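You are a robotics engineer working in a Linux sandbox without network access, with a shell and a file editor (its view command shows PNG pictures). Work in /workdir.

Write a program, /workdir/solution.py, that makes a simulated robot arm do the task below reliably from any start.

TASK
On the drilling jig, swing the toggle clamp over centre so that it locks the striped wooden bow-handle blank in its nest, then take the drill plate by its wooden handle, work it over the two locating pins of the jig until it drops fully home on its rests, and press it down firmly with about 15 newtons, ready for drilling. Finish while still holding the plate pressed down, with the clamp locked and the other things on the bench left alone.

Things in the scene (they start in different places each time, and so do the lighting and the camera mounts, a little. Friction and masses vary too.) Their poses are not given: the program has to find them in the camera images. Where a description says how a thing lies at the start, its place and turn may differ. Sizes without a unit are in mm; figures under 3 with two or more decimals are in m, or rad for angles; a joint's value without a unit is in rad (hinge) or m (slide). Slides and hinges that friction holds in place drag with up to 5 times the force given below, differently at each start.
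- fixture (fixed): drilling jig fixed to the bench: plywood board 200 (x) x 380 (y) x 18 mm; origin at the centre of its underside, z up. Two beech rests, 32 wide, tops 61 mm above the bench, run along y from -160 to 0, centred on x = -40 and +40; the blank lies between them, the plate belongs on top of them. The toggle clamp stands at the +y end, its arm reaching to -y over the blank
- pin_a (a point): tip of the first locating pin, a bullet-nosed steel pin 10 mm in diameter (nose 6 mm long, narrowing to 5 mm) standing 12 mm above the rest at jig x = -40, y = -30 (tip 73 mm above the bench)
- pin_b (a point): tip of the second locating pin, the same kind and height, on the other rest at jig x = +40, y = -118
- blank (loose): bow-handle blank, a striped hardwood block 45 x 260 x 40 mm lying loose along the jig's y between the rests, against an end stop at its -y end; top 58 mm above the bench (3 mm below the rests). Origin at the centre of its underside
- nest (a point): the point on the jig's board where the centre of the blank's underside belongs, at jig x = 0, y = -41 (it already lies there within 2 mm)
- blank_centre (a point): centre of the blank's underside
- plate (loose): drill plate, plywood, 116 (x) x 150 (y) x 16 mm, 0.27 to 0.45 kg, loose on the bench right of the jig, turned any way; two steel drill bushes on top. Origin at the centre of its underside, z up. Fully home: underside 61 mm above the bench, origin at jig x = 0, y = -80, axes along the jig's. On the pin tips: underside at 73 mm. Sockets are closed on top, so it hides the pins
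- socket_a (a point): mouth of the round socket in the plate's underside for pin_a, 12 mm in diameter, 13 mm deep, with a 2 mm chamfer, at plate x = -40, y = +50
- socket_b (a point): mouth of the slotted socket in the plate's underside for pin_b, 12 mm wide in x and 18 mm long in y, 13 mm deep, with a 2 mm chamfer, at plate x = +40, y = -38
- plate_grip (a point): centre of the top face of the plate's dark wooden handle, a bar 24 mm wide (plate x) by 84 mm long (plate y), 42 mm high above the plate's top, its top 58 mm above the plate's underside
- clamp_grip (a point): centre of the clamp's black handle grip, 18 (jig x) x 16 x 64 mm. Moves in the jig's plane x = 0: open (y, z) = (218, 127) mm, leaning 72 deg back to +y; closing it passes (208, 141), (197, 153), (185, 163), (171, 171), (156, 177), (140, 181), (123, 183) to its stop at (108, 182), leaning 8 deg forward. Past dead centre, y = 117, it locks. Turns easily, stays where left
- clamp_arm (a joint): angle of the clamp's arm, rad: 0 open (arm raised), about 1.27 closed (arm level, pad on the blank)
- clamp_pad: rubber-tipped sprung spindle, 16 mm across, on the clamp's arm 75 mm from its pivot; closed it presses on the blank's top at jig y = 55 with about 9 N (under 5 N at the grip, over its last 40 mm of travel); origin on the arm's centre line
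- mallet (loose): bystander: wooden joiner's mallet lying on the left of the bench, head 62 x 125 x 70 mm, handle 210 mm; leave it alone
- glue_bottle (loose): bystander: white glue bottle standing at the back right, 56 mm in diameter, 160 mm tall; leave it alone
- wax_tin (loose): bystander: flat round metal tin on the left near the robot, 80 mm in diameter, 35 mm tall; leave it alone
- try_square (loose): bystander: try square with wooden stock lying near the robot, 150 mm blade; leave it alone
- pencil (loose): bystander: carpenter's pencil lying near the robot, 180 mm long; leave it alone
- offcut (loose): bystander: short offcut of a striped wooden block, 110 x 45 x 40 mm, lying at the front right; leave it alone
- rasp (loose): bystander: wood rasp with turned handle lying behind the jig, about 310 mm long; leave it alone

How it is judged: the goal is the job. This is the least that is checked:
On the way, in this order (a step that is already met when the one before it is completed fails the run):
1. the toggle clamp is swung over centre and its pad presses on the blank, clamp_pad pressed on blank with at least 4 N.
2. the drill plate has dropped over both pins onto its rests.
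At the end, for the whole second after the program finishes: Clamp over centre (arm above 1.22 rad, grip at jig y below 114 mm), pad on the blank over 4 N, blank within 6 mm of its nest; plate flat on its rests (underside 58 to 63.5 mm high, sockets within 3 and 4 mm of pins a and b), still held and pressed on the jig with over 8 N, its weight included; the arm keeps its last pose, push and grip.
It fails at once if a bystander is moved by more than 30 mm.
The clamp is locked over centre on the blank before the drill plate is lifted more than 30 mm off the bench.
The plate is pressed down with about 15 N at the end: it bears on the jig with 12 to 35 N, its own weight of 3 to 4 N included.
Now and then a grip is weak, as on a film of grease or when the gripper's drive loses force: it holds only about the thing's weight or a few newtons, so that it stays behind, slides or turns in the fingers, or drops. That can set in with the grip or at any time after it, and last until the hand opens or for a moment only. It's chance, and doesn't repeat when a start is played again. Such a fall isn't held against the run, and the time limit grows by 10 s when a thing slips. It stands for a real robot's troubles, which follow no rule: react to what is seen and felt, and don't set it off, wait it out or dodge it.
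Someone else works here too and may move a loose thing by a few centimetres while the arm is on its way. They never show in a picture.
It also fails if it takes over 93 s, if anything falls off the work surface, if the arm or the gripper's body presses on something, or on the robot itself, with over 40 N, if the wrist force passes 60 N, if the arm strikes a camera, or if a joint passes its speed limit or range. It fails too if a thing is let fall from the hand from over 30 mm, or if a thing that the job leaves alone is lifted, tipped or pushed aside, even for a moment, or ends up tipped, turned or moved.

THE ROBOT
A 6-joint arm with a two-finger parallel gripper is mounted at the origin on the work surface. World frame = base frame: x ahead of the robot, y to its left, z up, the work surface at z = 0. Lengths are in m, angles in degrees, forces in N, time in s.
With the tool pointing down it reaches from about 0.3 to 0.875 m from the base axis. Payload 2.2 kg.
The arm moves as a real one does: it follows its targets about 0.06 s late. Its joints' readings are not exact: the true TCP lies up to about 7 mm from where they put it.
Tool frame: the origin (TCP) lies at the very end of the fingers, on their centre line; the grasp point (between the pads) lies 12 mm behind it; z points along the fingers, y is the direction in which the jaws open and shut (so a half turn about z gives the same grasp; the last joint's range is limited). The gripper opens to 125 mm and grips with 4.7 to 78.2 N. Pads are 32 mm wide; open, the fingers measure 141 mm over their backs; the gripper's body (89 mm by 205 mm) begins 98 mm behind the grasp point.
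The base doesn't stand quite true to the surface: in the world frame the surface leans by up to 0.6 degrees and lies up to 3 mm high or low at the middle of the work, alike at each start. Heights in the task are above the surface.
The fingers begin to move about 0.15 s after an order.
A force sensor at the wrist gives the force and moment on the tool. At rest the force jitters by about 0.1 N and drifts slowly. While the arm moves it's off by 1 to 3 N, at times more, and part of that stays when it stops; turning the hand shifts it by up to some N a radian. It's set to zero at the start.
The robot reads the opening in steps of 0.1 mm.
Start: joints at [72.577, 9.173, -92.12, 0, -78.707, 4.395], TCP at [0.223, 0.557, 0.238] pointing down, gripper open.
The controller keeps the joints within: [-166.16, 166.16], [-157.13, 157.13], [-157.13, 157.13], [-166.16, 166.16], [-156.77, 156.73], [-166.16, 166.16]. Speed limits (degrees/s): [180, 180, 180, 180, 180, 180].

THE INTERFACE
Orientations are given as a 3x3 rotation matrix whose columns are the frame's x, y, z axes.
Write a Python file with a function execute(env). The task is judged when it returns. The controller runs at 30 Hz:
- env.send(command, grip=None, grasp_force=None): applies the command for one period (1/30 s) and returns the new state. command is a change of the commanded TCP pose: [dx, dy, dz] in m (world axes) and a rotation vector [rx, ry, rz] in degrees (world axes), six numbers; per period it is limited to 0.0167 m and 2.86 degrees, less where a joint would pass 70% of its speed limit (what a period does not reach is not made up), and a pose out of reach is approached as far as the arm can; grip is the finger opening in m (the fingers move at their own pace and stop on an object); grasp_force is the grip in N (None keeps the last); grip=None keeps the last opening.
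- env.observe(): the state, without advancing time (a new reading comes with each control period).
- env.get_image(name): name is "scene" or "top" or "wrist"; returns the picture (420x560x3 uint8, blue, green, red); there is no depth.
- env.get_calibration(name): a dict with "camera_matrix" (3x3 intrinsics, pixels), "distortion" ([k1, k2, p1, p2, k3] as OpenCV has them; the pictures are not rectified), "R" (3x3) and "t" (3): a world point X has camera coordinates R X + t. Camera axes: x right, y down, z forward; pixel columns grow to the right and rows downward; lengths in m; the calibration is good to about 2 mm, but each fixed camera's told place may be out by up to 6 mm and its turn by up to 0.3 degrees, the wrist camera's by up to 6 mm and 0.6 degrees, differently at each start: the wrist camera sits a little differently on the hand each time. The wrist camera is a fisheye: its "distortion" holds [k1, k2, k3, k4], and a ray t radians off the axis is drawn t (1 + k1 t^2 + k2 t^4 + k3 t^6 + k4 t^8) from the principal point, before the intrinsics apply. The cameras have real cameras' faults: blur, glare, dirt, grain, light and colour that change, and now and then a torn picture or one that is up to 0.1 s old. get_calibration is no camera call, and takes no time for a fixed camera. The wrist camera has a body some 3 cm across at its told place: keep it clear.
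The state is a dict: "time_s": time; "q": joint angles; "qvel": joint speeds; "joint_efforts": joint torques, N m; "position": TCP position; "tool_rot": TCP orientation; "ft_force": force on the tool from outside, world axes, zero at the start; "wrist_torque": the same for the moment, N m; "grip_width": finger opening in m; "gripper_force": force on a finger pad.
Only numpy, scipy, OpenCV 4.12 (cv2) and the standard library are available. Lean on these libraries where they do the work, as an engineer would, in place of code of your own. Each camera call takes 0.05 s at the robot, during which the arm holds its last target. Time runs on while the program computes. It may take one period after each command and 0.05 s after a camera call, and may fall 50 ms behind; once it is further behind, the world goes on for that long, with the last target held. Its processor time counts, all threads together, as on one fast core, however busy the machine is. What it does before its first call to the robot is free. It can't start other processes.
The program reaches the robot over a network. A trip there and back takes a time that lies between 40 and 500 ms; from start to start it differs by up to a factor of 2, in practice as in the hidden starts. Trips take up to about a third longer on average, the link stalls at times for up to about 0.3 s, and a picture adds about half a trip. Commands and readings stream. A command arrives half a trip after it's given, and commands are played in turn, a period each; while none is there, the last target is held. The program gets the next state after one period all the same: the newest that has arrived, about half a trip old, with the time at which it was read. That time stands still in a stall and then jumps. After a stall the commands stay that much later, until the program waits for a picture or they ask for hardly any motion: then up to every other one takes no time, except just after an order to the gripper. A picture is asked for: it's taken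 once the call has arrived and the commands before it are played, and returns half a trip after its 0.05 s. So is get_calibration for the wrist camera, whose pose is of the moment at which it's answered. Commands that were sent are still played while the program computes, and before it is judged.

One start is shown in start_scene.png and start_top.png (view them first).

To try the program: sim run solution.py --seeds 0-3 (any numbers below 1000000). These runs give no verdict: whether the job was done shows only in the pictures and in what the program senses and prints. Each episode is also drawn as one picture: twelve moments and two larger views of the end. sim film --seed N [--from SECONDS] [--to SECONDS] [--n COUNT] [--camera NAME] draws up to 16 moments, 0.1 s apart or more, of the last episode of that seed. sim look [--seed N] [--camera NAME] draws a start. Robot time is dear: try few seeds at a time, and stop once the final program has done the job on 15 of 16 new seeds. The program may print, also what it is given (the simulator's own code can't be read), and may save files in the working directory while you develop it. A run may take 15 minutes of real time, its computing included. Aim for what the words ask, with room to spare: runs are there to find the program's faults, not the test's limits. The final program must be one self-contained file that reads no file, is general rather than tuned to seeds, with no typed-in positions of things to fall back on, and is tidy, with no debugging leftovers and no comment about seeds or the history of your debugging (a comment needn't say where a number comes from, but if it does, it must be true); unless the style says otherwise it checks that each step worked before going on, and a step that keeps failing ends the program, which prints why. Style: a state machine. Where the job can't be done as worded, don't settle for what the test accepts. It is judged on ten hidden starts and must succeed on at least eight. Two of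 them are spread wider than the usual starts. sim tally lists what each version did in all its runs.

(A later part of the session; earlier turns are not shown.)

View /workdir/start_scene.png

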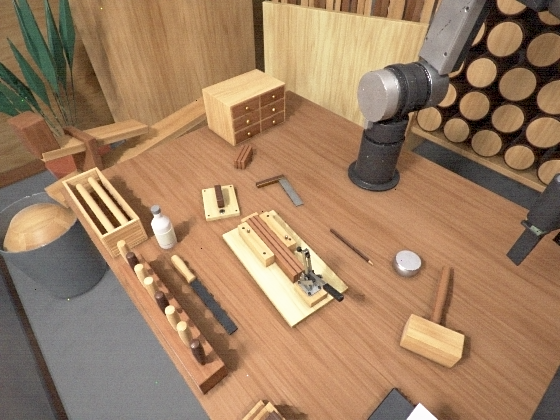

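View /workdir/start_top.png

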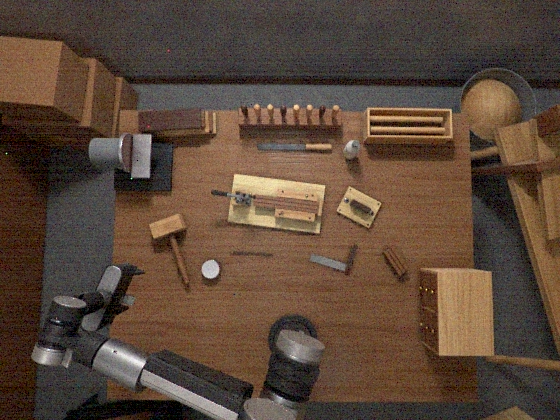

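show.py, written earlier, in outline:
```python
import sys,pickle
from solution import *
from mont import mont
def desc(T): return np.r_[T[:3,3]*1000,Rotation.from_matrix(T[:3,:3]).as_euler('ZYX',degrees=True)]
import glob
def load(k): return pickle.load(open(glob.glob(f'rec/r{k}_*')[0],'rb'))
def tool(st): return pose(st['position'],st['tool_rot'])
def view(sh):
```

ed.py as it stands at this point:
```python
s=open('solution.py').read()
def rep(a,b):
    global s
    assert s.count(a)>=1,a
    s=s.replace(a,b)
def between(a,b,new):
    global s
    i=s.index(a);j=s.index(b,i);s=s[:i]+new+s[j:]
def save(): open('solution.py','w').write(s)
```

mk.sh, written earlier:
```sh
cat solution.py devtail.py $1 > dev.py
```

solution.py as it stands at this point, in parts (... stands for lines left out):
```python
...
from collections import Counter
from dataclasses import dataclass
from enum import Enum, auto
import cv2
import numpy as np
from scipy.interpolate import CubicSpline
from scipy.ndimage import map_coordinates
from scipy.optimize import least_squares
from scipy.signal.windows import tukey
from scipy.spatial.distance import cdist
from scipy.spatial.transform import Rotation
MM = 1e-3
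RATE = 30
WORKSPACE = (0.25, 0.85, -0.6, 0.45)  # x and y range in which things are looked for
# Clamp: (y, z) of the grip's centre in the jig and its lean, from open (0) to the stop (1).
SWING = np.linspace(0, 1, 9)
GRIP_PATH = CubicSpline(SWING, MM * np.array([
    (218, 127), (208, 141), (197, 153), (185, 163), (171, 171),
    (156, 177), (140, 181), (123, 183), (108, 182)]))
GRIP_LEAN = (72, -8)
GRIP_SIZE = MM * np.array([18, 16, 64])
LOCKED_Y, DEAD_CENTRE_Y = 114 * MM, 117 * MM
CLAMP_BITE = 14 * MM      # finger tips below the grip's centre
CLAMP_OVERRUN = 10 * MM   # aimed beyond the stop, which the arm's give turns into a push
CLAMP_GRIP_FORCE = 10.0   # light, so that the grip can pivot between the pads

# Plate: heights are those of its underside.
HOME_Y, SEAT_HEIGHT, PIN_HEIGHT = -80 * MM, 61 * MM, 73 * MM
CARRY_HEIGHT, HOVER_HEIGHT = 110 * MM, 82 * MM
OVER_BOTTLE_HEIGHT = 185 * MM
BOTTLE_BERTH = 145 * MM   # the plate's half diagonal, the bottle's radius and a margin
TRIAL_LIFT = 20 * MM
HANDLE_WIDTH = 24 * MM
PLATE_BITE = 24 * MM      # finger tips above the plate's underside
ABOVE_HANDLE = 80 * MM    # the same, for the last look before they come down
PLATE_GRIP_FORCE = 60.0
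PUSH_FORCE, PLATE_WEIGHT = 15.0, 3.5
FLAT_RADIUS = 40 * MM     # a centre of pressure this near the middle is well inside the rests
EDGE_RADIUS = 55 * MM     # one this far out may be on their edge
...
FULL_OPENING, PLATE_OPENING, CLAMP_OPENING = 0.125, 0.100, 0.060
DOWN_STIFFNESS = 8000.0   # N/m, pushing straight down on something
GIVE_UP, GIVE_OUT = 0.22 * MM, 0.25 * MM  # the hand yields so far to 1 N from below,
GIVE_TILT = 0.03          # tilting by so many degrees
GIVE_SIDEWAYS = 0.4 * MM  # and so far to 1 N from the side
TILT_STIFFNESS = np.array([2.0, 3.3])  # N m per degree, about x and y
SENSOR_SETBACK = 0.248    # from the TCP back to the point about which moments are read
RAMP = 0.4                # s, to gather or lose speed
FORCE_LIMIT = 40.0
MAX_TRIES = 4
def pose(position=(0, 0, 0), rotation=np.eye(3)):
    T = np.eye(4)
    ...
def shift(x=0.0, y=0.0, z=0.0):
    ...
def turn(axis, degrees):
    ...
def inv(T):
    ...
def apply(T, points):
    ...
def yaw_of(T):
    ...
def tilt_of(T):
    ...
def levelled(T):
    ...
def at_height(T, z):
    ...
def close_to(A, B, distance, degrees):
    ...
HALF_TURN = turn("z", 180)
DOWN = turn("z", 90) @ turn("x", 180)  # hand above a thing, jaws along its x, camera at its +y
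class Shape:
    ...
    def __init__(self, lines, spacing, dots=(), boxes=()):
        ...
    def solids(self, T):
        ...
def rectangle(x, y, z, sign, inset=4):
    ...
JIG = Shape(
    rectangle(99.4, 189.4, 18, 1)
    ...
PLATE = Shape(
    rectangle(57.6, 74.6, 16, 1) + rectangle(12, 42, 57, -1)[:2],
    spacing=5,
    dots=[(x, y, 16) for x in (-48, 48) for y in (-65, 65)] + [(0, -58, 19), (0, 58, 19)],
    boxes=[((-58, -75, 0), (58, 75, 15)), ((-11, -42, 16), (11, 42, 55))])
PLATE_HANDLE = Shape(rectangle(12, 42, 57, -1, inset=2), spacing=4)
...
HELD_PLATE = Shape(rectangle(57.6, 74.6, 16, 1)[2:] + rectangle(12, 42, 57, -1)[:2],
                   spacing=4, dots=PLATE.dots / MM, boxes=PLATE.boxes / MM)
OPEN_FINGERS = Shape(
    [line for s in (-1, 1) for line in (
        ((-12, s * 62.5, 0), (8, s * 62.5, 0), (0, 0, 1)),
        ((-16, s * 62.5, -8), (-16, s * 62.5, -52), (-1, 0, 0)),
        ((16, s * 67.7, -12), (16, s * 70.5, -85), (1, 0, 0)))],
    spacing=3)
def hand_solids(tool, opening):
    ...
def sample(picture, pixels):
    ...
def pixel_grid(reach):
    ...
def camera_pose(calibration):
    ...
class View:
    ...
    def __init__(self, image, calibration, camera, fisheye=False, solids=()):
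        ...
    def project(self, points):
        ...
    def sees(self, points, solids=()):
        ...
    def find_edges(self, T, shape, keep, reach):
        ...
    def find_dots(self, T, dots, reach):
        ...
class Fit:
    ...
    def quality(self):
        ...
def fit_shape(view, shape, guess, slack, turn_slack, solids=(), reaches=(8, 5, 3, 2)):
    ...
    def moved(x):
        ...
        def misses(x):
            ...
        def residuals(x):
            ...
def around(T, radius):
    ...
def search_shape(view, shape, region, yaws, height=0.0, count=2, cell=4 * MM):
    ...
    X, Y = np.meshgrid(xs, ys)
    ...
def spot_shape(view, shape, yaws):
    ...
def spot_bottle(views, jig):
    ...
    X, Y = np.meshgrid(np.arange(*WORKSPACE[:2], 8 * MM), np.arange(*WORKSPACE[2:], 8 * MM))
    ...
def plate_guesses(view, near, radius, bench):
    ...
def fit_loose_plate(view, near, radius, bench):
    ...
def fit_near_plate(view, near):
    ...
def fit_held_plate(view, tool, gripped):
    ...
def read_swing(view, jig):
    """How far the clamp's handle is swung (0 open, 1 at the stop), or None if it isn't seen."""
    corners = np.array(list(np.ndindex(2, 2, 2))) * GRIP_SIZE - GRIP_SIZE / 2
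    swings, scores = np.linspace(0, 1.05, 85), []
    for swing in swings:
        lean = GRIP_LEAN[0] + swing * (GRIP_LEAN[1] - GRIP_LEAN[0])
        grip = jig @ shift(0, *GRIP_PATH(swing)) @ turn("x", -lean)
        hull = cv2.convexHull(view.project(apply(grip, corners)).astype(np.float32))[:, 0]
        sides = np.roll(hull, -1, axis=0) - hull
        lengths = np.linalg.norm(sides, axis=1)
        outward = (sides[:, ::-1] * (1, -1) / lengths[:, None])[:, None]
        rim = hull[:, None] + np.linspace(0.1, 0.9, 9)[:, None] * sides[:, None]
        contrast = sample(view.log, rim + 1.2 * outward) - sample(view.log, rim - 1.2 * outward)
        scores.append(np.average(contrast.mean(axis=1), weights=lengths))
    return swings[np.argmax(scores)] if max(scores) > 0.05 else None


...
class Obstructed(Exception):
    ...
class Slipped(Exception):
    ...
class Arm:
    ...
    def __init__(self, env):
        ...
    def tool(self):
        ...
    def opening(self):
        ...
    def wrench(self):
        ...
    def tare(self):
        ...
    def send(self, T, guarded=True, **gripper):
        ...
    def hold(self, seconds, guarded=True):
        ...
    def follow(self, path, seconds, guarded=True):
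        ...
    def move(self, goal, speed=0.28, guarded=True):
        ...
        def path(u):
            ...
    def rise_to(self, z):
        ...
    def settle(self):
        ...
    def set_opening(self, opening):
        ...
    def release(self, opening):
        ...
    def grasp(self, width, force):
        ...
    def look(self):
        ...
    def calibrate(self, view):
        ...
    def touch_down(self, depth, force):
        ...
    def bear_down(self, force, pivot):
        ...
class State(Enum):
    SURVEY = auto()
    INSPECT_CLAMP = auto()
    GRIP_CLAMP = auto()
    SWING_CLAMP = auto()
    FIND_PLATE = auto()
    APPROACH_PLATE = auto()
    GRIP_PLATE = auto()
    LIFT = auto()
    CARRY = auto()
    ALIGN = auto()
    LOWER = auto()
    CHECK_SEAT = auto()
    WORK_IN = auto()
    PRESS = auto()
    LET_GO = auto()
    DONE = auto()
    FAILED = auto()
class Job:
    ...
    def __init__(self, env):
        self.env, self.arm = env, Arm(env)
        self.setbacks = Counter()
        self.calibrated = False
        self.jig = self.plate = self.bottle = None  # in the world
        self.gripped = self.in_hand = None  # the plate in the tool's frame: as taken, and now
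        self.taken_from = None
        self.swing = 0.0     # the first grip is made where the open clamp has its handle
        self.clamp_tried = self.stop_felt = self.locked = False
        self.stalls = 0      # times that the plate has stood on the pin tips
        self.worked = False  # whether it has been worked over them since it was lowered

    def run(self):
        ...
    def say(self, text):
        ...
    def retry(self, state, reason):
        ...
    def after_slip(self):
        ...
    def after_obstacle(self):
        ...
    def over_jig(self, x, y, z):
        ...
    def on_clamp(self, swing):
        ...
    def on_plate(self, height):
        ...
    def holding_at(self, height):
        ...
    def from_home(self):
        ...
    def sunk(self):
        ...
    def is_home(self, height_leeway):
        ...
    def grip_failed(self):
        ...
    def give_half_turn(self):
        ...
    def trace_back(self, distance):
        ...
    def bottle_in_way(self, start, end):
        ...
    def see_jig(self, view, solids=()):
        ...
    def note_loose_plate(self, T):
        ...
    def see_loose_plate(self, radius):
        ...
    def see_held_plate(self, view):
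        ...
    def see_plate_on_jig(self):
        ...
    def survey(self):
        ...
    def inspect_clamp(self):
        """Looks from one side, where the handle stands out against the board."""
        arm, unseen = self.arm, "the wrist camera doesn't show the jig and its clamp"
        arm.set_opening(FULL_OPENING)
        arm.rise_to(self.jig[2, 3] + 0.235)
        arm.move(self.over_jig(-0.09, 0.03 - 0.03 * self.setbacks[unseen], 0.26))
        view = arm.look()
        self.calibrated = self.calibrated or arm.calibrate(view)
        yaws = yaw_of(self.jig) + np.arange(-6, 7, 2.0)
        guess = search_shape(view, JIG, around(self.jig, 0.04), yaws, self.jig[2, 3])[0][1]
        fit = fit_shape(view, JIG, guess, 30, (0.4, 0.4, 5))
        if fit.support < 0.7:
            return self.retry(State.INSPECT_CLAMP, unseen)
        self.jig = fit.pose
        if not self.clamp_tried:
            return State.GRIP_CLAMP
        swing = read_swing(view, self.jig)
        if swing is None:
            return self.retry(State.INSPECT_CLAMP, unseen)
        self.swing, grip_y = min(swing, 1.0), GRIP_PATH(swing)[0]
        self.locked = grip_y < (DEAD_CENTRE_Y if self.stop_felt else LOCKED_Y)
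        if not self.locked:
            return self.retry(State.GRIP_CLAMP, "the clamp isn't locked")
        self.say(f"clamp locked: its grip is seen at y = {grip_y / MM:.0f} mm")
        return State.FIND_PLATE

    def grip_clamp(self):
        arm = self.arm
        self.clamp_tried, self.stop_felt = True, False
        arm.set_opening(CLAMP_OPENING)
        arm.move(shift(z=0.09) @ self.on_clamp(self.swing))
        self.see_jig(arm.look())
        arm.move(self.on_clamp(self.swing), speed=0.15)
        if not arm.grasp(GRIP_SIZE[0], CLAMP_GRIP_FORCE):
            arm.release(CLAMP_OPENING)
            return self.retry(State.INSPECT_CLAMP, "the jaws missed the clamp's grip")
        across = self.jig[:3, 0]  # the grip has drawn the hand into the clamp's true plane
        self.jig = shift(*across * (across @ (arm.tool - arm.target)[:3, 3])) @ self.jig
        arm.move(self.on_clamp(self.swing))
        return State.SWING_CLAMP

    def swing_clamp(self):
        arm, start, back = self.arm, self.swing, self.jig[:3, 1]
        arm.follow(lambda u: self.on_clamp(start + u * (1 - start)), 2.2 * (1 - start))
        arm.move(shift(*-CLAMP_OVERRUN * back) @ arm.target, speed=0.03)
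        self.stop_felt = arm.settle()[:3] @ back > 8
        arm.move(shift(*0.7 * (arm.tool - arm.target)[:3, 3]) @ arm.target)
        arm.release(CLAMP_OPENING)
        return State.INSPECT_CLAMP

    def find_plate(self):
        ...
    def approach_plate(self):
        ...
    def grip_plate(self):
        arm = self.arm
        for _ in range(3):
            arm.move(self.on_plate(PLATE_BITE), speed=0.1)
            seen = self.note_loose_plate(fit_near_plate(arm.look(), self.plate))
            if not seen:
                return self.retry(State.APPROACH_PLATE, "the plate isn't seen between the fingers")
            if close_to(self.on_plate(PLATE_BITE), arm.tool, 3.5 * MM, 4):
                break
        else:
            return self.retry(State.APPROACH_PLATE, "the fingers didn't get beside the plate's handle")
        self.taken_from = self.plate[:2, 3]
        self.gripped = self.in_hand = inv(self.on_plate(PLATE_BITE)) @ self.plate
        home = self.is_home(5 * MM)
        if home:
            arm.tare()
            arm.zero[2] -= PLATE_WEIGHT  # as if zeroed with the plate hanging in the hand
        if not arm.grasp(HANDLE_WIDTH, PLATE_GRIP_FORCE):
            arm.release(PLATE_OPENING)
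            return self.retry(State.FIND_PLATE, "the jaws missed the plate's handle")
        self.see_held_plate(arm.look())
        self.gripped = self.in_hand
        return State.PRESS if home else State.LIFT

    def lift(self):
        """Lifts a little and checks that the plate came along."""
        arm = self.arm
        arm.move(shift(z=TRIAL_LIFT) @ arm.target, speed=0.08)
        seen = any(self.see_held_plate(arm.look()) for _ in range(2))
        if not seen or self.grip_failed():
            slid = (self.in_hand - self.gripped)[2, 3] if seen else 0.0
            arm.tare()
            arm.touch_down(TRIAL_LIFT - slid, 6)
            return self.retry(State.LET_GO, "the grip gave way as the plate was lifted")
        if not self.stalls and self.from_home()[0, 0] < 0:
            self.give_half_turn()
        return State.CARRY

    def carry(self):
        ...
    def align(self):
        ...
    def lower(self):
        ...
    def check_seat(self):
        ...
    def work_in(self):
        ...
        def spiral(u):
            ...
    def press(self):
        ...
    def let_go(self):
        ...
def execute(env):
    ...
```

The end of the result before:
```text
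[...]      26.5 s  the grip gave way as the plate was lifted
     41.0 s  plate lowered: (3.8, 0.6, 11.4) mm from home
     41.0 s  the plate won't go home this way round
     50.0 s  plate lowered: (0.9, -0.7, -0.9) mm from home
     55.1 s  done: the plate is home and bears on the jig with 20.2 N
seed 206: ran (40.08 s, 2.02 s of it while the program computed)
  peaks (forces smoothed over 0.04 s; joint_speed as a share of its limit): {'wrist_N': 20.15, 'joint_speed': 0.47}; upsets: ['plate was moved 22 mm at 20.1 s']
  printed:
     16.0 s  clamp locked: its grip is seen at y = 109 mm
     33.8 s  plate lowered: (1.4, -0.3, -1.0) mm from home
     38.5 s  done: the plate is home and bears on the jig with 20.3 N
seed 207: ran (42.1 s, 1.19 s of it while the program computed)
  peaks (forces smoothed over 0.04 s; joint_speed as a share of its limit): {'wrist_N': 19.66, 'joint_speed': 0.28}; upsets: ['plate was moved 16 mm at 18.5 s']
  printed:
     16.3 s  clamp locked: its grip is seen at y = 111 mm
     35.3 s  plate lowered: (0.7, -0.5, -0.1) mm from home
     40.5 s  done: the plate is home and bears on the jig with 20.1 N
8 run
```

```bash
cd /workdir; sim run solution.py --seeds 208-215; ls -t pics | head -20
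```

```text
seed 208: ran (36.05 s, 1.04 s of it while the program computed)
  peaks (forces smoothed over 0.04 s; joint_speed as a share of its limit): {'wrist_N': 21.29, 'joint_speed': 0.24}
  printed:
     15.3 s  clamp locked: its grip is seen at y = 109 mm
     32.3 s  plate lowered: (1.6, 0.0, 0.4) mm from home
     34.5 s  done: the plate is home and bears on the jig with 19.8 N
seed 209: ran (45.73 s, 1.06 s of it while the program computed)
  peaks (forces smoothed over 0.04 s; joint_speed as a share of its limit): {'wrist_N': 21.17, 'joint_speed': 0.54}
  printed:
     16.0 s  clamp locked: its grip is seen at y = 109 mm
     31.2 s  plate lowered: (3.8, 0.1, 10.8) mm from home
     31.2 s  the plate won't go home this way round
     40.2 s  plate lowered: (1.2, 0.1, 0.2) mm from home
     44.2 s  done: the plate is home and bears on the jig with 18.3 N
seed 210: ran (51.49 s, 1.09 s of it while the program computed)
  peaks (forces smoothed over 0.04 s; joint_speed as a share of its limit): {'wrist_N': 19.67, 'joint_speed': 0.45}; upsets: ['plate was moved 23 mm at 20.1 s']
  printed:
     16.4 s  clamp locked: its grip is seen at y = 109 mm
     34.8 s  plate lowered: (3.5, -0.1, 11.3) mm from home
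     34.8 s  the plate won't go home this way round
     44.6 s  plate lowered: (1.4, -0.1, -0.1) mm from home
     49.9 s  done: the plate is home and bears on the jig with 19.8 N
seed 211: ran (40.08 s, 1.12 s of it while the program computed)
  peaks (forces smoothed over 0.04 s; joint_speed as a share of its limit): {'wrist_N': 20.79, 'joint_speed': 0.32}; upsets: ['plate was moved 22 mm at 19.3 s']
  printed:
     16.3 s  clamp locked: its grip is seen at y = 109 mm
     32.8 s  plate lowered: (2.3, -0.7, -0.3) mm from home
     38.5 s  done: the plate is home and bears on the jig with 18.0 N
seed 212: ran (45.35 s, 0.94 s of it while the program computed)
  peaks (forces smoothed over 0.04 s; joint_speed as a share of its limit): {'wrist_N': 18.82, 'joint_speed': 0.41}
  printed:
     15.8 s  clamp locked: its grip is seen at y = 111 mm
     31.4 s  plate lowered: (2.5, -0.3, 10.1) mm from home
     31.4 s  the plate won't go home this way round
     40.5 s  plate lowered: (1.7, -0.4, 0.3) mm from home
     43.8 s  done: the plate is home and bears on the jig with 18.6 N
seed 213: ran (52.03 s, 1.07 s of it while the program computed)
  peaks (forces smoothed over 0.04 s; joint_speed as a share of its limit): {'wrist_N': 20.95, 'joint_speed': 0.3}
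  printed:
     16.3 s  clamp locked: its grip is seen at y = 111 mm
     28.4 s  the grip gave way as the plate was lifted
     45.3 s  plate lowered: (-0.0, -0.2, -2.4) mm from home
     50.4 s  done: the plate is home and bears on the jig with 20.2 N
seed 214: ran (42.34 s, 1.4 s of it while the program computed)
  peaks (forces smoothed over 0.04 s; joint_speed as a share of its limit): {'wrist_N': 17.86, 'joint_speed': 0.3}; upsets: ['plate was moved 24 mm at 19.2 s']
  printed:
     16.7 s  clamp locked: its grip is seen at y = 112 mm
     36.3 s  plate lowered: (1.4, -0.2, -2.1) mm from home
     40.8 s  done: the plate is home and bears on the jig with 19.7 N
seed 215: ran (50.81 s, 1.14 s of it while the program computed)
  peaks (forces smoothed over 0.04 s; joint_speed as a share of its limit): {'wrist_N': 20.27, 'joint_speed': 0.32}; upsets: ['plate was moved 25 mm at 28.5 s']
  printed:
     16.9 s  the clamp isn't locked
     26.8 s  clamp locked: its grip is seen at y = 115 mm
     45.3 s  plate lowered: (1.5, -0.5, -0.8) mm from home
     49.2 s  done: the plate is home and bears on the jig with 17.0 N
seed 208 drawn, picture: /workdir/pics/film_48_208.png
seed 209 drawn, picture: /workdir/pics/film_48_209.png
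seed 210 drawn, picture: /workdir/pics/film_48_210.png
seed 211 drawn, picture: /workdir/pics/film_48_211.png
seed 212 drawn, picture: /workdir/pics/film_48_212.png
seed 213 drawn, picture: /workdir/pics/film_48_213.png
seed 214 drawn, picture: /workdir/pics/film_48_214.png
seed 215 drawn, picture: /workdir/pics/film_48_215.png
8 run
film_48_215.png
film_48_214.png
film_48_213.png
film_48_212.png
film_48_211.png
film_48_210.png
film_48_209.png
film_48_208.png
film_40_207.png
film_40_206.png
film_40_205.png
film_40_204.png
film_40_203.png
film_40_202.png
film_40_201.png
film_40_200.png
a.png
film_32_107.png
film_32_106.png
film_32_105.png
```

```bash
cd /workdir; sim film --seed 215 --from 8 --to 27 --n 16 --camera wrist; sim film --seed 215 --from 8 --to 27 --n 16 --camera scene; sh mk.sh; sim run dev.py --seeds 215
```

View /workdir/pics/film_48_215.png

```text
picture: /workdir/pics/part_0_215.png
picture: /workdir/pics/part_1_215.png
seed 215: ran (42.29 s, 1.12 s of it while the program computed)
  peaks (forces smoothed over 0.04 s; joint_speed as a share of its limit): {'wrist_N': 19.25, 'joint_speed': 0.32}; upsets: ['plate was moved 25 mm at 18.7 s']
  printed:
     17.0 s  clamp locked: its grip is seen at y = 115 mm
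     35.8 s  plate lowered: (1.7, -0.9, -0.3) mm from home
     39.4 s  done: the plate is home and bears on the jig with 18.7 N
    after: Fz 18.5..18.7 F [-6.74  0.04 18.65] cop [11.52 -0.42] home [ 1.66 -0.58 -0.62  0.24 -0.2   0.13] inhand [ -0.43  -0.98 -25.74   0.07   0.01   0.  ]
    survey@0.2 inspect_clamp@0.2 grip_clamp@5.1 swing_clamp@9.5 inspect_clamp@14.8 find_plate@17.0 approach_plate@19.7 grip_plate@21.6 lift@25.1 carry@26.5 align@28.4 lower@30.9 check_seat@35.0 press@35.8 bottle (array([ 0.76, -0.26]), array([0.04, 0.05]))
    rec/r29_11743.pkl
seed 215 drawn, picture: /workdir/pics/film_49_215.png
1 run
```

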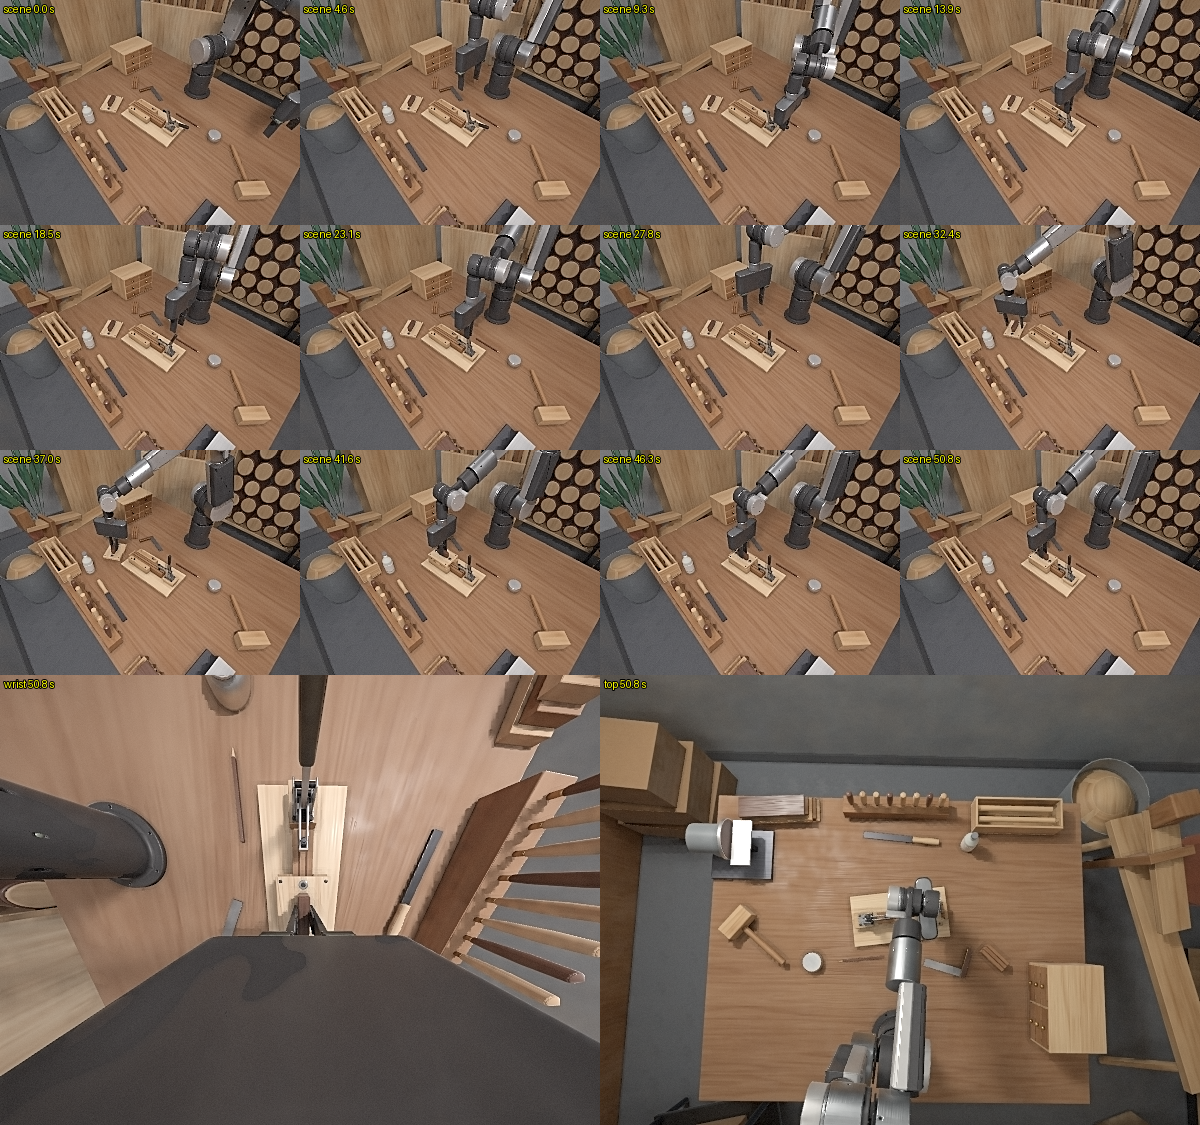

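```bash
cd /workdir; cat > t16.py <<'E'
from show import *
ims=[]
for k in (29,22,23):
    R=load(k)
    f=[f for f in R['fits'] if f[1]=='jig' and R['shots'][f[0]][0]=='inspect_clamp'][-1];sh=R['shots'][f[0]];v=view(sh);J=f[3];print(k,desc(J),f[4:])
    print([ (desc(g[3]),g[4]) for g in R['fits'] if g[1]=='jig'][:4],desc(inv(tool(R['shots'][2][3]))@R['fits'][0][3]))
    im=cv2.resize(sh[2],None,fx=8,fy=8,interpolation=cv2.INTER_CUBIC)
    corners = np.array(list(np.ndindex(2, 2, 2))) * GRIP_SIZE - GRIP_SIZE / 2
    for s,c in ((1,(0,255,0)),(read_swing(v,J),(0,0,255))):
        grip = J @ shift(0, *GRIP_PATH(s)) @ turn("x", -(72-80*s));h=cv2.convexHull(((v.project(apply(grip,corners))+.5)*8).astype(np.int32));cv2.polylines(im,[h],True,c,1)
    for u in v.project(apply(J,JIG.points)): cv2.circle(im,tuple(((u+.5)*8).astype(int)),2,(0,255,0),-1)
    ims.append(im[135*8:215*8,275*8:360*8])
    # side view from the last picture over the jig
    Jf=sh[6]
    for tag,s,T in [l for l in R['log'] if l[0]=='swing_clamp'][-62::5]:
        print('  ',round(s['time_s'],2),apply(inv(Jf),T[:3,3])*1000,apply(inv(Jf),s['position'])*1000,Jf[:3,:3].T@s['ft_force'],round(s['grip_width']*1000,1))
mont(ims,'pics/a.png',3)
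E
python3 t16.py
```

View /workdir/pics/a.png

```text
29 [457.63  -0.18  -4.57   8.39   0.02   0.07] (np.float64(1.0), 2)
[(array([457.71,  -0.25,  -4.48,   8.47,   0.05,   0.03]), np.float64(1.0)), (array([461.09,  -2.13,  -4.72,   8.43,   0.05,   0.03]), np.float64(1.0)), (array([457.63,  -0.18,  -4.57,   8.39,   0.02,   0.07]), np.float64(1.0)), (array([456.87,  -0.88,  -5.68,   8.2 ,   0.03,   0.16]), np.float64(1.0))] [ 3.44 -0.51 -0.41 -0.03 -0.3   0.03]
   11.88 [  0.   111.11 168.57] [ -0.76 133.98 167.71] [-5.25  1.51 -5.06] 18.0
   11.96 [  0.   108.13 168.03] [ -0.84 128.89 168.24] [-5.06  2.66 -5.69] 18.0
   12.17 [  0.   107.75 168.  ] [ -1.03 116.26 168.57] [-4.71  2.05 -6.6 ] 18.0
   12.43 [  0.   105.18 168.  ] [ -1.1  111.25 168.24] [-4.7   7.38 -5.21] 18.0
   12.58 [  0.   100.82 168.  ] [ -1.12 110.14 168.1 ] [-4.75 10.53 -4.05] 18.0
   12.74 [  0.    98.25 168.  ] [ -1.11 109.98 168.08] [-4.95 12.04 -4.47] 18.0
   12.92 [  0.  98. 168.] [ -1.14 108.36 167.88] [-5.05 16.14 -4.54] 18.0
   13.39 [  0.  98. 168.] [ -1.15 103.85 168.09] [-5.84 17.84 -2.76] 18.0
   13.54 [ -0.4  100.05 168.03] [ -1.14 103.85 168.09] [-5.73 17.82 -2.8 ] 18.0
   13.54 [ -0.8  102.09 168.06] [ -1.14 103.85 168.09] [-5.73 17.82 -2.8 ] 18.0
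   13.91 [ -0.8  102.09 168.06] [ -1.14 103.85 168.09] [-5.9  17.82 -2.87] 18.0
   14.07 [ -0.8  102.09 168.06] [ -1.17 103.95 168.11] [-5.3  16.04 -2.67] 18.0
   14.73 [ -0.8  102.09 168.06] [  1.02 100.55 169.13] [ 0.01 -0.04 -0.2 ] 59.9
22 [464.17 211.43  -4.06  -8.66   0.12   0.13] (np.float64(1.0), 2)
[(array([463.6 , 211.2 ,  -4.7 ,  -8.58,   0.1 ,   0.12]), np.float64(1.0)), (array([465.07, 210.36,  -3.38,  -8.95,   0.1 ,   0.12]), np.float64(1.0)), (array([464.17, 211.43,  -4.06,  -8.66,   0.12,   0.13]), np.float64(1.0)), (array([463.95, 210.99,  -3.49,  -8.76,   0.13,   0.22]), np.float64(1.0))] [-1.12 -0.92 -2.41  0.18 -0.22 -0.23]
   10.36 [  0.   111.11 168.57] [ -0.2  122.32 168.92] [-4.27  2.15 -4.38] 18.0
   10.51 [  0.   108.13 168.03] [ -0.26 113.39 168.75] [-3.95  1.18 -4.82] 18.0
   10.69 [  0.   107.75 168.  ] [ -0.17 110.76 168.52] [-6.59  7.85 -5.04] 18.1
   10.87 [ -0.   105.18 168.  ] [ -0.17 110.69 168.5 ] [-6.29  8.37 -4.6 ] 18.1
   11.02 [  0.   100.82 168.  ] [ -0.16 110.2  168.45] [-6.58  9.84 -5.  ] 18.1
   11.2 [ -0.    98.25 168.  ] [ -0.15 108.82 168.33] [-6.25 15.19 -8.26] 18.1
   11.33 [ -0.  98. 168.] [ -0.13 107.23 168.37] [-6.38 17.46 -8.64] 18.1
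   11.72 [ -0.  98. 168.] [ -0.13 106.1  168.68] [-6.47 17.21 -7.97] 18.1
   11.88 [ -0.04 100.83 168.24] [ -0.13 106.1  168.68] [-6.62 17.2  -8.15] 18.1
   12.03 [ -0.09 103.67 168.47] [ -0.13 106.09 168.68] [-6.66 17.23 -7.77] 18.1
   12.21 [ -0.09 103.67 168.47] [ -0.11 107.06 168.8 ] [-7.23 10.25 -3.21] 18.1
   12.34 [ -0.09 103.67 168.47] [ -0.05 106.89 168.82] [-7.6  10.94 -2.48] 18.4
   12.74 [ -0.09 103.67 168.47] [  2.42 102.36 169.06] [ 0.72 -0.3   0.06] 59.9
23 [502.29 126.49  -4.23   3.01   0.05   0.04] (np.float64(0.9788732394366197), 2)
[(array([501.89, 126.75,  -4.87,   3.1 ,   0.07,  -0.  ]), np.float64(0.986013986013986)), (array([506.24, 124.2 ,  -4.65,   2.97,   0.07,  -0.  ]), np.float64(1.0)), (array([502.29, 126.49,  -4.23,   3.01,   0.05,   0.04]), np.float64(0.9788732394366197)), (array([501.71, 127.48,  -6.62,   3.  ,   0.05,   0.05]), np.float64(1.0))] [-0.02  0.47 -4.31 -0.05 -0.24 -0.01]
   11.92 [  0.   111.11 168.57] [ -0.94 130.96 168.26] [-6.42  1.92 -5.42] 18.0
   12.07 [  0.   108.13 168.03] [ -1.09 121.65 168.67] [-5.56  2.03 -6.69] 18.0
   12.22 [  0.   107.75 168.  ] [ -1.24 113.59 168.39] [-4.89  5.24 -7.75] 18.0
   12.41 [  0.   105.18 168.  ] [ -1.22 112.1  168.24] [-5.67 11.31 -6.89] 18.0
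   12.58 [  0.   100.82 168.  ] [ -1.21 112.09 168.24] [-5.75 11.43 -6.53] 18.0
   12.68 [  0.    98.25 168.  ] [ -1.22 111.91 168.22] [-5.78 12.46 -6.69] 18.0
   12.87 [  0.  98. 168.] [ -1.22 109.74 168.25] [-6.34 15.78 -5.79] 18.0
   13.43 [  0.  98. 168.] [ -1.21 105.06 168.97] [-7.27 16.16 -4.01] 18.0
   13.62 [ -0.42 100.47 168.34] [ -1.21 105.06 168.97] [-7.37 16.1  -4.1 ] 18.0
   13.8 [ -0.85 102.94 168.68] [ -1.21 105.06 168.97] [-7.32 16.19 -4.02] 18.0
   13.94 [ -0.85 102.94 168.68] [ -1.22 105.07 168.97] [-7.3  15.78 -4.3 ] 18.0
   14.04 [ -0.85 102.94 168.68] [ -1.3  105.85 169.11] [-4.76 11.34 -4.93] 18.0
   14.63 [ -0.85 102.94 168.68] [  1.63 100.47 169.57] [-0.3  -0.07  0.4 ] 60.0
```

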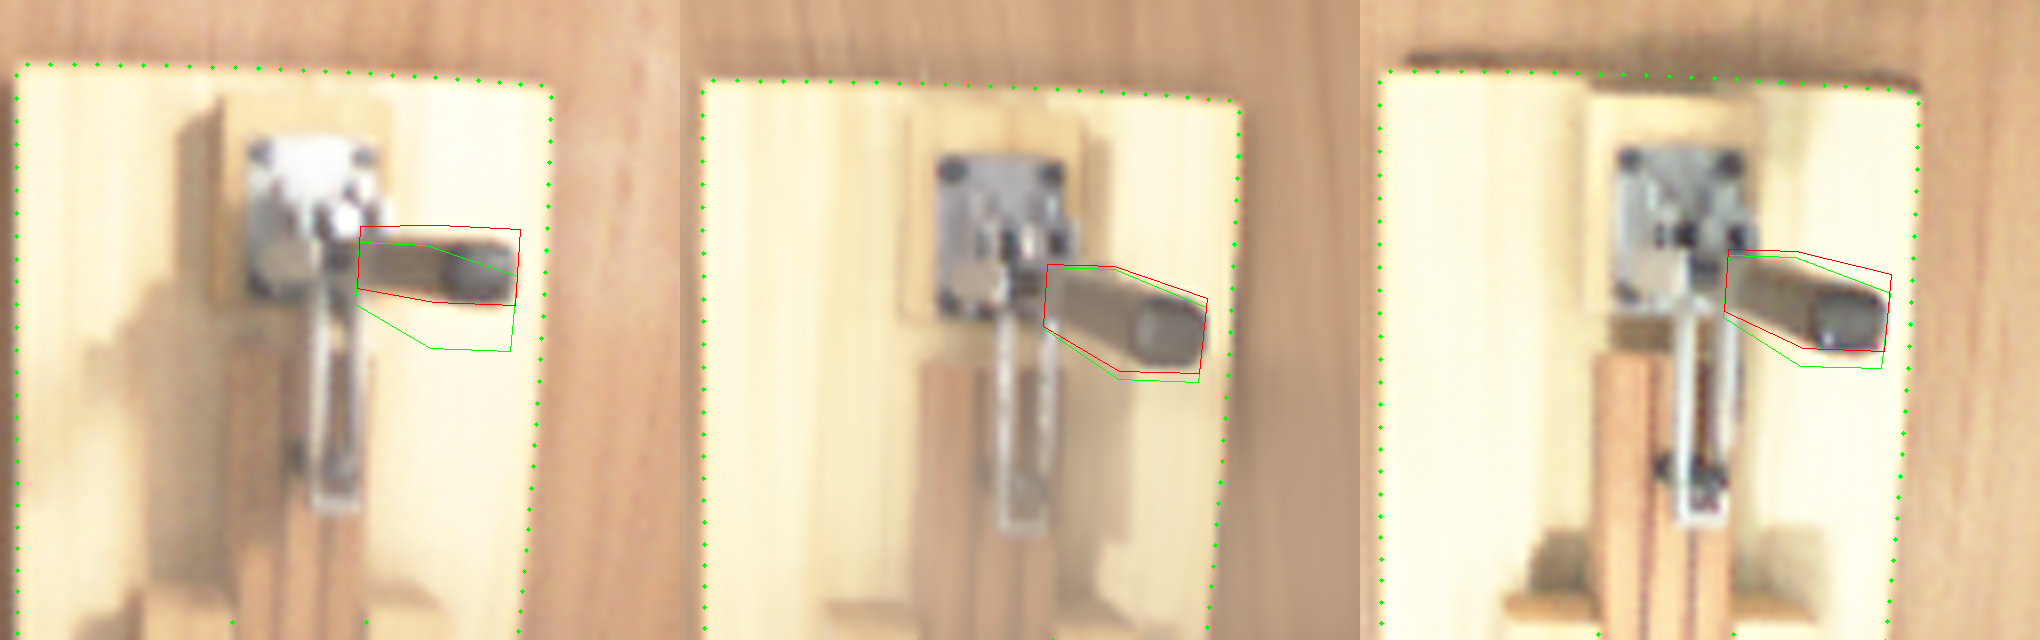

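```bash
cd /workdir; python3 - <<'E'
from ed import *
rep("LOCKED_Y, DEAD_CENTRE_Y = 114 * MM, 117 * MM\n","LOCKED_Y = 112 * MM       # nearer the stop than dead centre\n")
rep("grip_y < (DEAD_CENTRE_Y if self.stop_felt else LOCKED_Y)","grip_y < LOCKED_Y")
rep("self.clamp_tried, self.stop_felt = True, False","self.clamp_tried = True")
rep("self.clamp_tried = self.stop_felt = self.locked","self.clamp_tried = self.locked")
between("        self.stop_felt = arm.settle()","        arm.release(CLAMP_OPENING)\n        return State.INSPECT_CLAMP",'''        for _ in range(4):  # unloads the stop, off which the handle would spring back when let go
            push = arm.settle()[:3] @ back
            if push < 5:
                break
            arm.move(shift(*(push - 1) * CLAMP_EASE * back) @ arm.target, speed=0.03)
''')
rep("CLAMP_GRIP_FORCE = 10.0","CLAMP_EASE = 0.55 * MM    # drawn back per newton of that push\nCLAMP_GRIP_FORCE = 10.0")
rep('''        if not arm.grasp(GRIP_SIZE[0]''','''        arm.tare()
        if not arm.grasp(GRIP_SIZE[0]''')
save()
E
cat > hook_short.py <<'E'
Job.find_plate=lambda s: State.DONE
_s=Arm.settle
def st(s):
    w=_s(s)
    if s.held_width: print('   settle',w[:3])
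    return w
Arm.settle=st
E
sh mk.sh hook_short.py; for s in 214-215 101 7; do sim run dev.py --seeds $s | grep -v -E "drawn|survey|rec/"; done
```

```text
seed 214: ran (20.86 s, 1.02 s of it while the program computed)
  peaks (forces smoothed over 0.04 s; joint_speed as a share of its limit): {'wrist_N': 13.66, 'joint_speed': 0.27}
  printed:
       settle [-8.14 11.22  0.05]
       settle [-6.72  4.34 -0.53]
       settle [-6.12  1.51 -1.07]
     19.3 s  clamp locked: its grip is seen at y = 107 mm
seed 215: ran (21.19 s, 1.03 s of it while the program computed)
  peaks (forces smoothed over 0.04 s; joint_speed as a share of its limit): {'wrist_N': 19.91, 'joint_speed': 0.32}
  printed:
       settle [-9.38 17.32 -3.78]
       settle [-6.31  4.15 -4.43]
       settle [-5.85  1.53 -2.81]
     19.6 s  clamp locked: its grip is seen at y = 111 mm
2 run
seed 101: ran (20.85 s, 1.02 s of it while the program computed)
  peaks (forces smoothed over 0.04 s; joint_speed as a share of its limit): {'wrist_N': 18.78, 'joint_speed': 0.29}
  printed:
       settle [-9.66 15.8  -4.  ]
       settle [-9.05  5.27  0.96]
       settle [-8.92  2.28  1.9 ]
     19.3 s  clamp locked: its grip is seen at y = 111 mm
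1 run
seed 7: ran (20.16 s, 1.0 s of it while the program computed)
  peaks (forces smoothed over 0.04 s; joint_speed as a share of its limit): {'wrist_N': 22.07, 'joint_speed': 0.23}
  printed:
       settle [-5.99 18.15 -7.02]
       settle [-7.24  7.79 -2.16]
       settle [-7.59  3.88 -0.82]
     18.6 s  clamp locked: its grip is seen at y = 111 mm
1 run
```

```bash
cd /workdir; cat > t17.py <<'E'
from show import *
import solution as S, inspect
base=inspect.getsource(S.read_swing).replace("np.linspace(0, 1.05, 85)","np.linspace(0.8, 1.08, 57)").replace("return swings[np.argmax(scores)] if max(scores) > 0.05 else None","return swings[np.argmax(scores)],max(scores)")
V=[]
for d,o in ((0,1.2),(2,1.2),(3,1.5),(2,2.0)):
    g=dict(vars(S));g['GRIP_SIZE']=GRIP_SIZE-d*MM;exec(base.replace('1.2',str(o)),g);V.append(g['read_swing'])
ims=[]
for k in list(range(4,12))+list(range(21,34)):
    R=load(k)
    f=[f for f in R['fits'] if f[1]=='jig' and R['shots'][f[0]][0]=='inspect_clamp'][-1];sh=R['shots'][f[0]];v=view(sh);J=f[3]
    print(k,*['%.1f(%.2f)'%(GRIP_PATH(r[0])[0]*1000,r[1]) for r in [F(v,J) for F in V]])
    if k>=30:
        im=cv2.resize(sh[2],None,fx=8,fy=8,interpolation=cv2.INTER_CUBIC)
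        corners = np.array(list(np.ndindex(2, 2, 2))) * GRIP_SIZE - GRIP_SIZE / 2
        grip = J @ shift(0, *GRIP_PATH(1)) @ turn("x", 8);h=cv2.convexHull(((v.project(apply(grip,corners))+.5)*8).astype(np.int32));cv2.polylines(im,[h],True,(0,255,0),1)
        ims.append(im[145*8:200*8,295*8:355*8])
mont(ims,'pics/a.png',4)
E
python3 t17.py
```

View /workdir/pics/a.png

```text
4 108.5(0.28) 108.0(0.37) 108.0(0.45) 108.0(0.50)
5 109.0(0.24) 109.0(0.30) 109.0(0.34) 109.0(0.40)
6 110.1(0.20) 109.6(0.28) 109.6(0.34) 109.6(0.37)
7 110.7(0.23) 110.1(0.33) 110.1(0.41) 110.1(0.43)
8 110.7(0.18) 110.1(0.27) 110.1(0.33) 110.1(0.35)
9 109.6(0.34) 110.1(0.43) 110.1(0.54) 110.1(0.61)
10 109.0(0.32) 108.5(0.43) 108.5(0.54) 108.5(0.59)
11 109.0(0.30) 109.0(0.40) 109.0(0.49) 109.0(0.55)
21 108.0(0.26) 109.0(0.34) 109.0(0.41) 108.5(0.45)
22 109.0(0.19) 109.0(0.27) 109.0(0.33) 109.6(0.37)
23 110.1(0.23) 109.0(0.37) 109.0(0.48) 109.0(0.51)
24 109.0(0.23) 109.0(0.30) 109.0(0.36) 109.0(0.41)
25 109.0(0.17) 109.0(0.22) 109.0(0.25) 109.0(0.28)
26 109.6(0.28) 108.5(0.37) 108.5(0.47) 108.5(0.52)
27 108.5(0.22) 108.0(0.29) 108.0(0.36) 108.0(0.39)
28 110.1(0.18) 108.5(0.27) 108.5(0.37) 108.5(0.38)
29 114.1(0.30) 114.1(0.41) 114.1(0.49) 114.1(0.53)
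30 106.0(0.11) 110.1(0.17) 109.6(0.28) 109.6(0.29)
31 110.7(0.25) 109.0(0.35) 109.0(0.45) 109.0(0.48)
32 110.7(0.21) 109.0(0.34) 109.0(0.46) 109.0(0.48)
33 110.7(0.20) 109.6(0.30) 109.6(0.39) 109.6(0.40)
```

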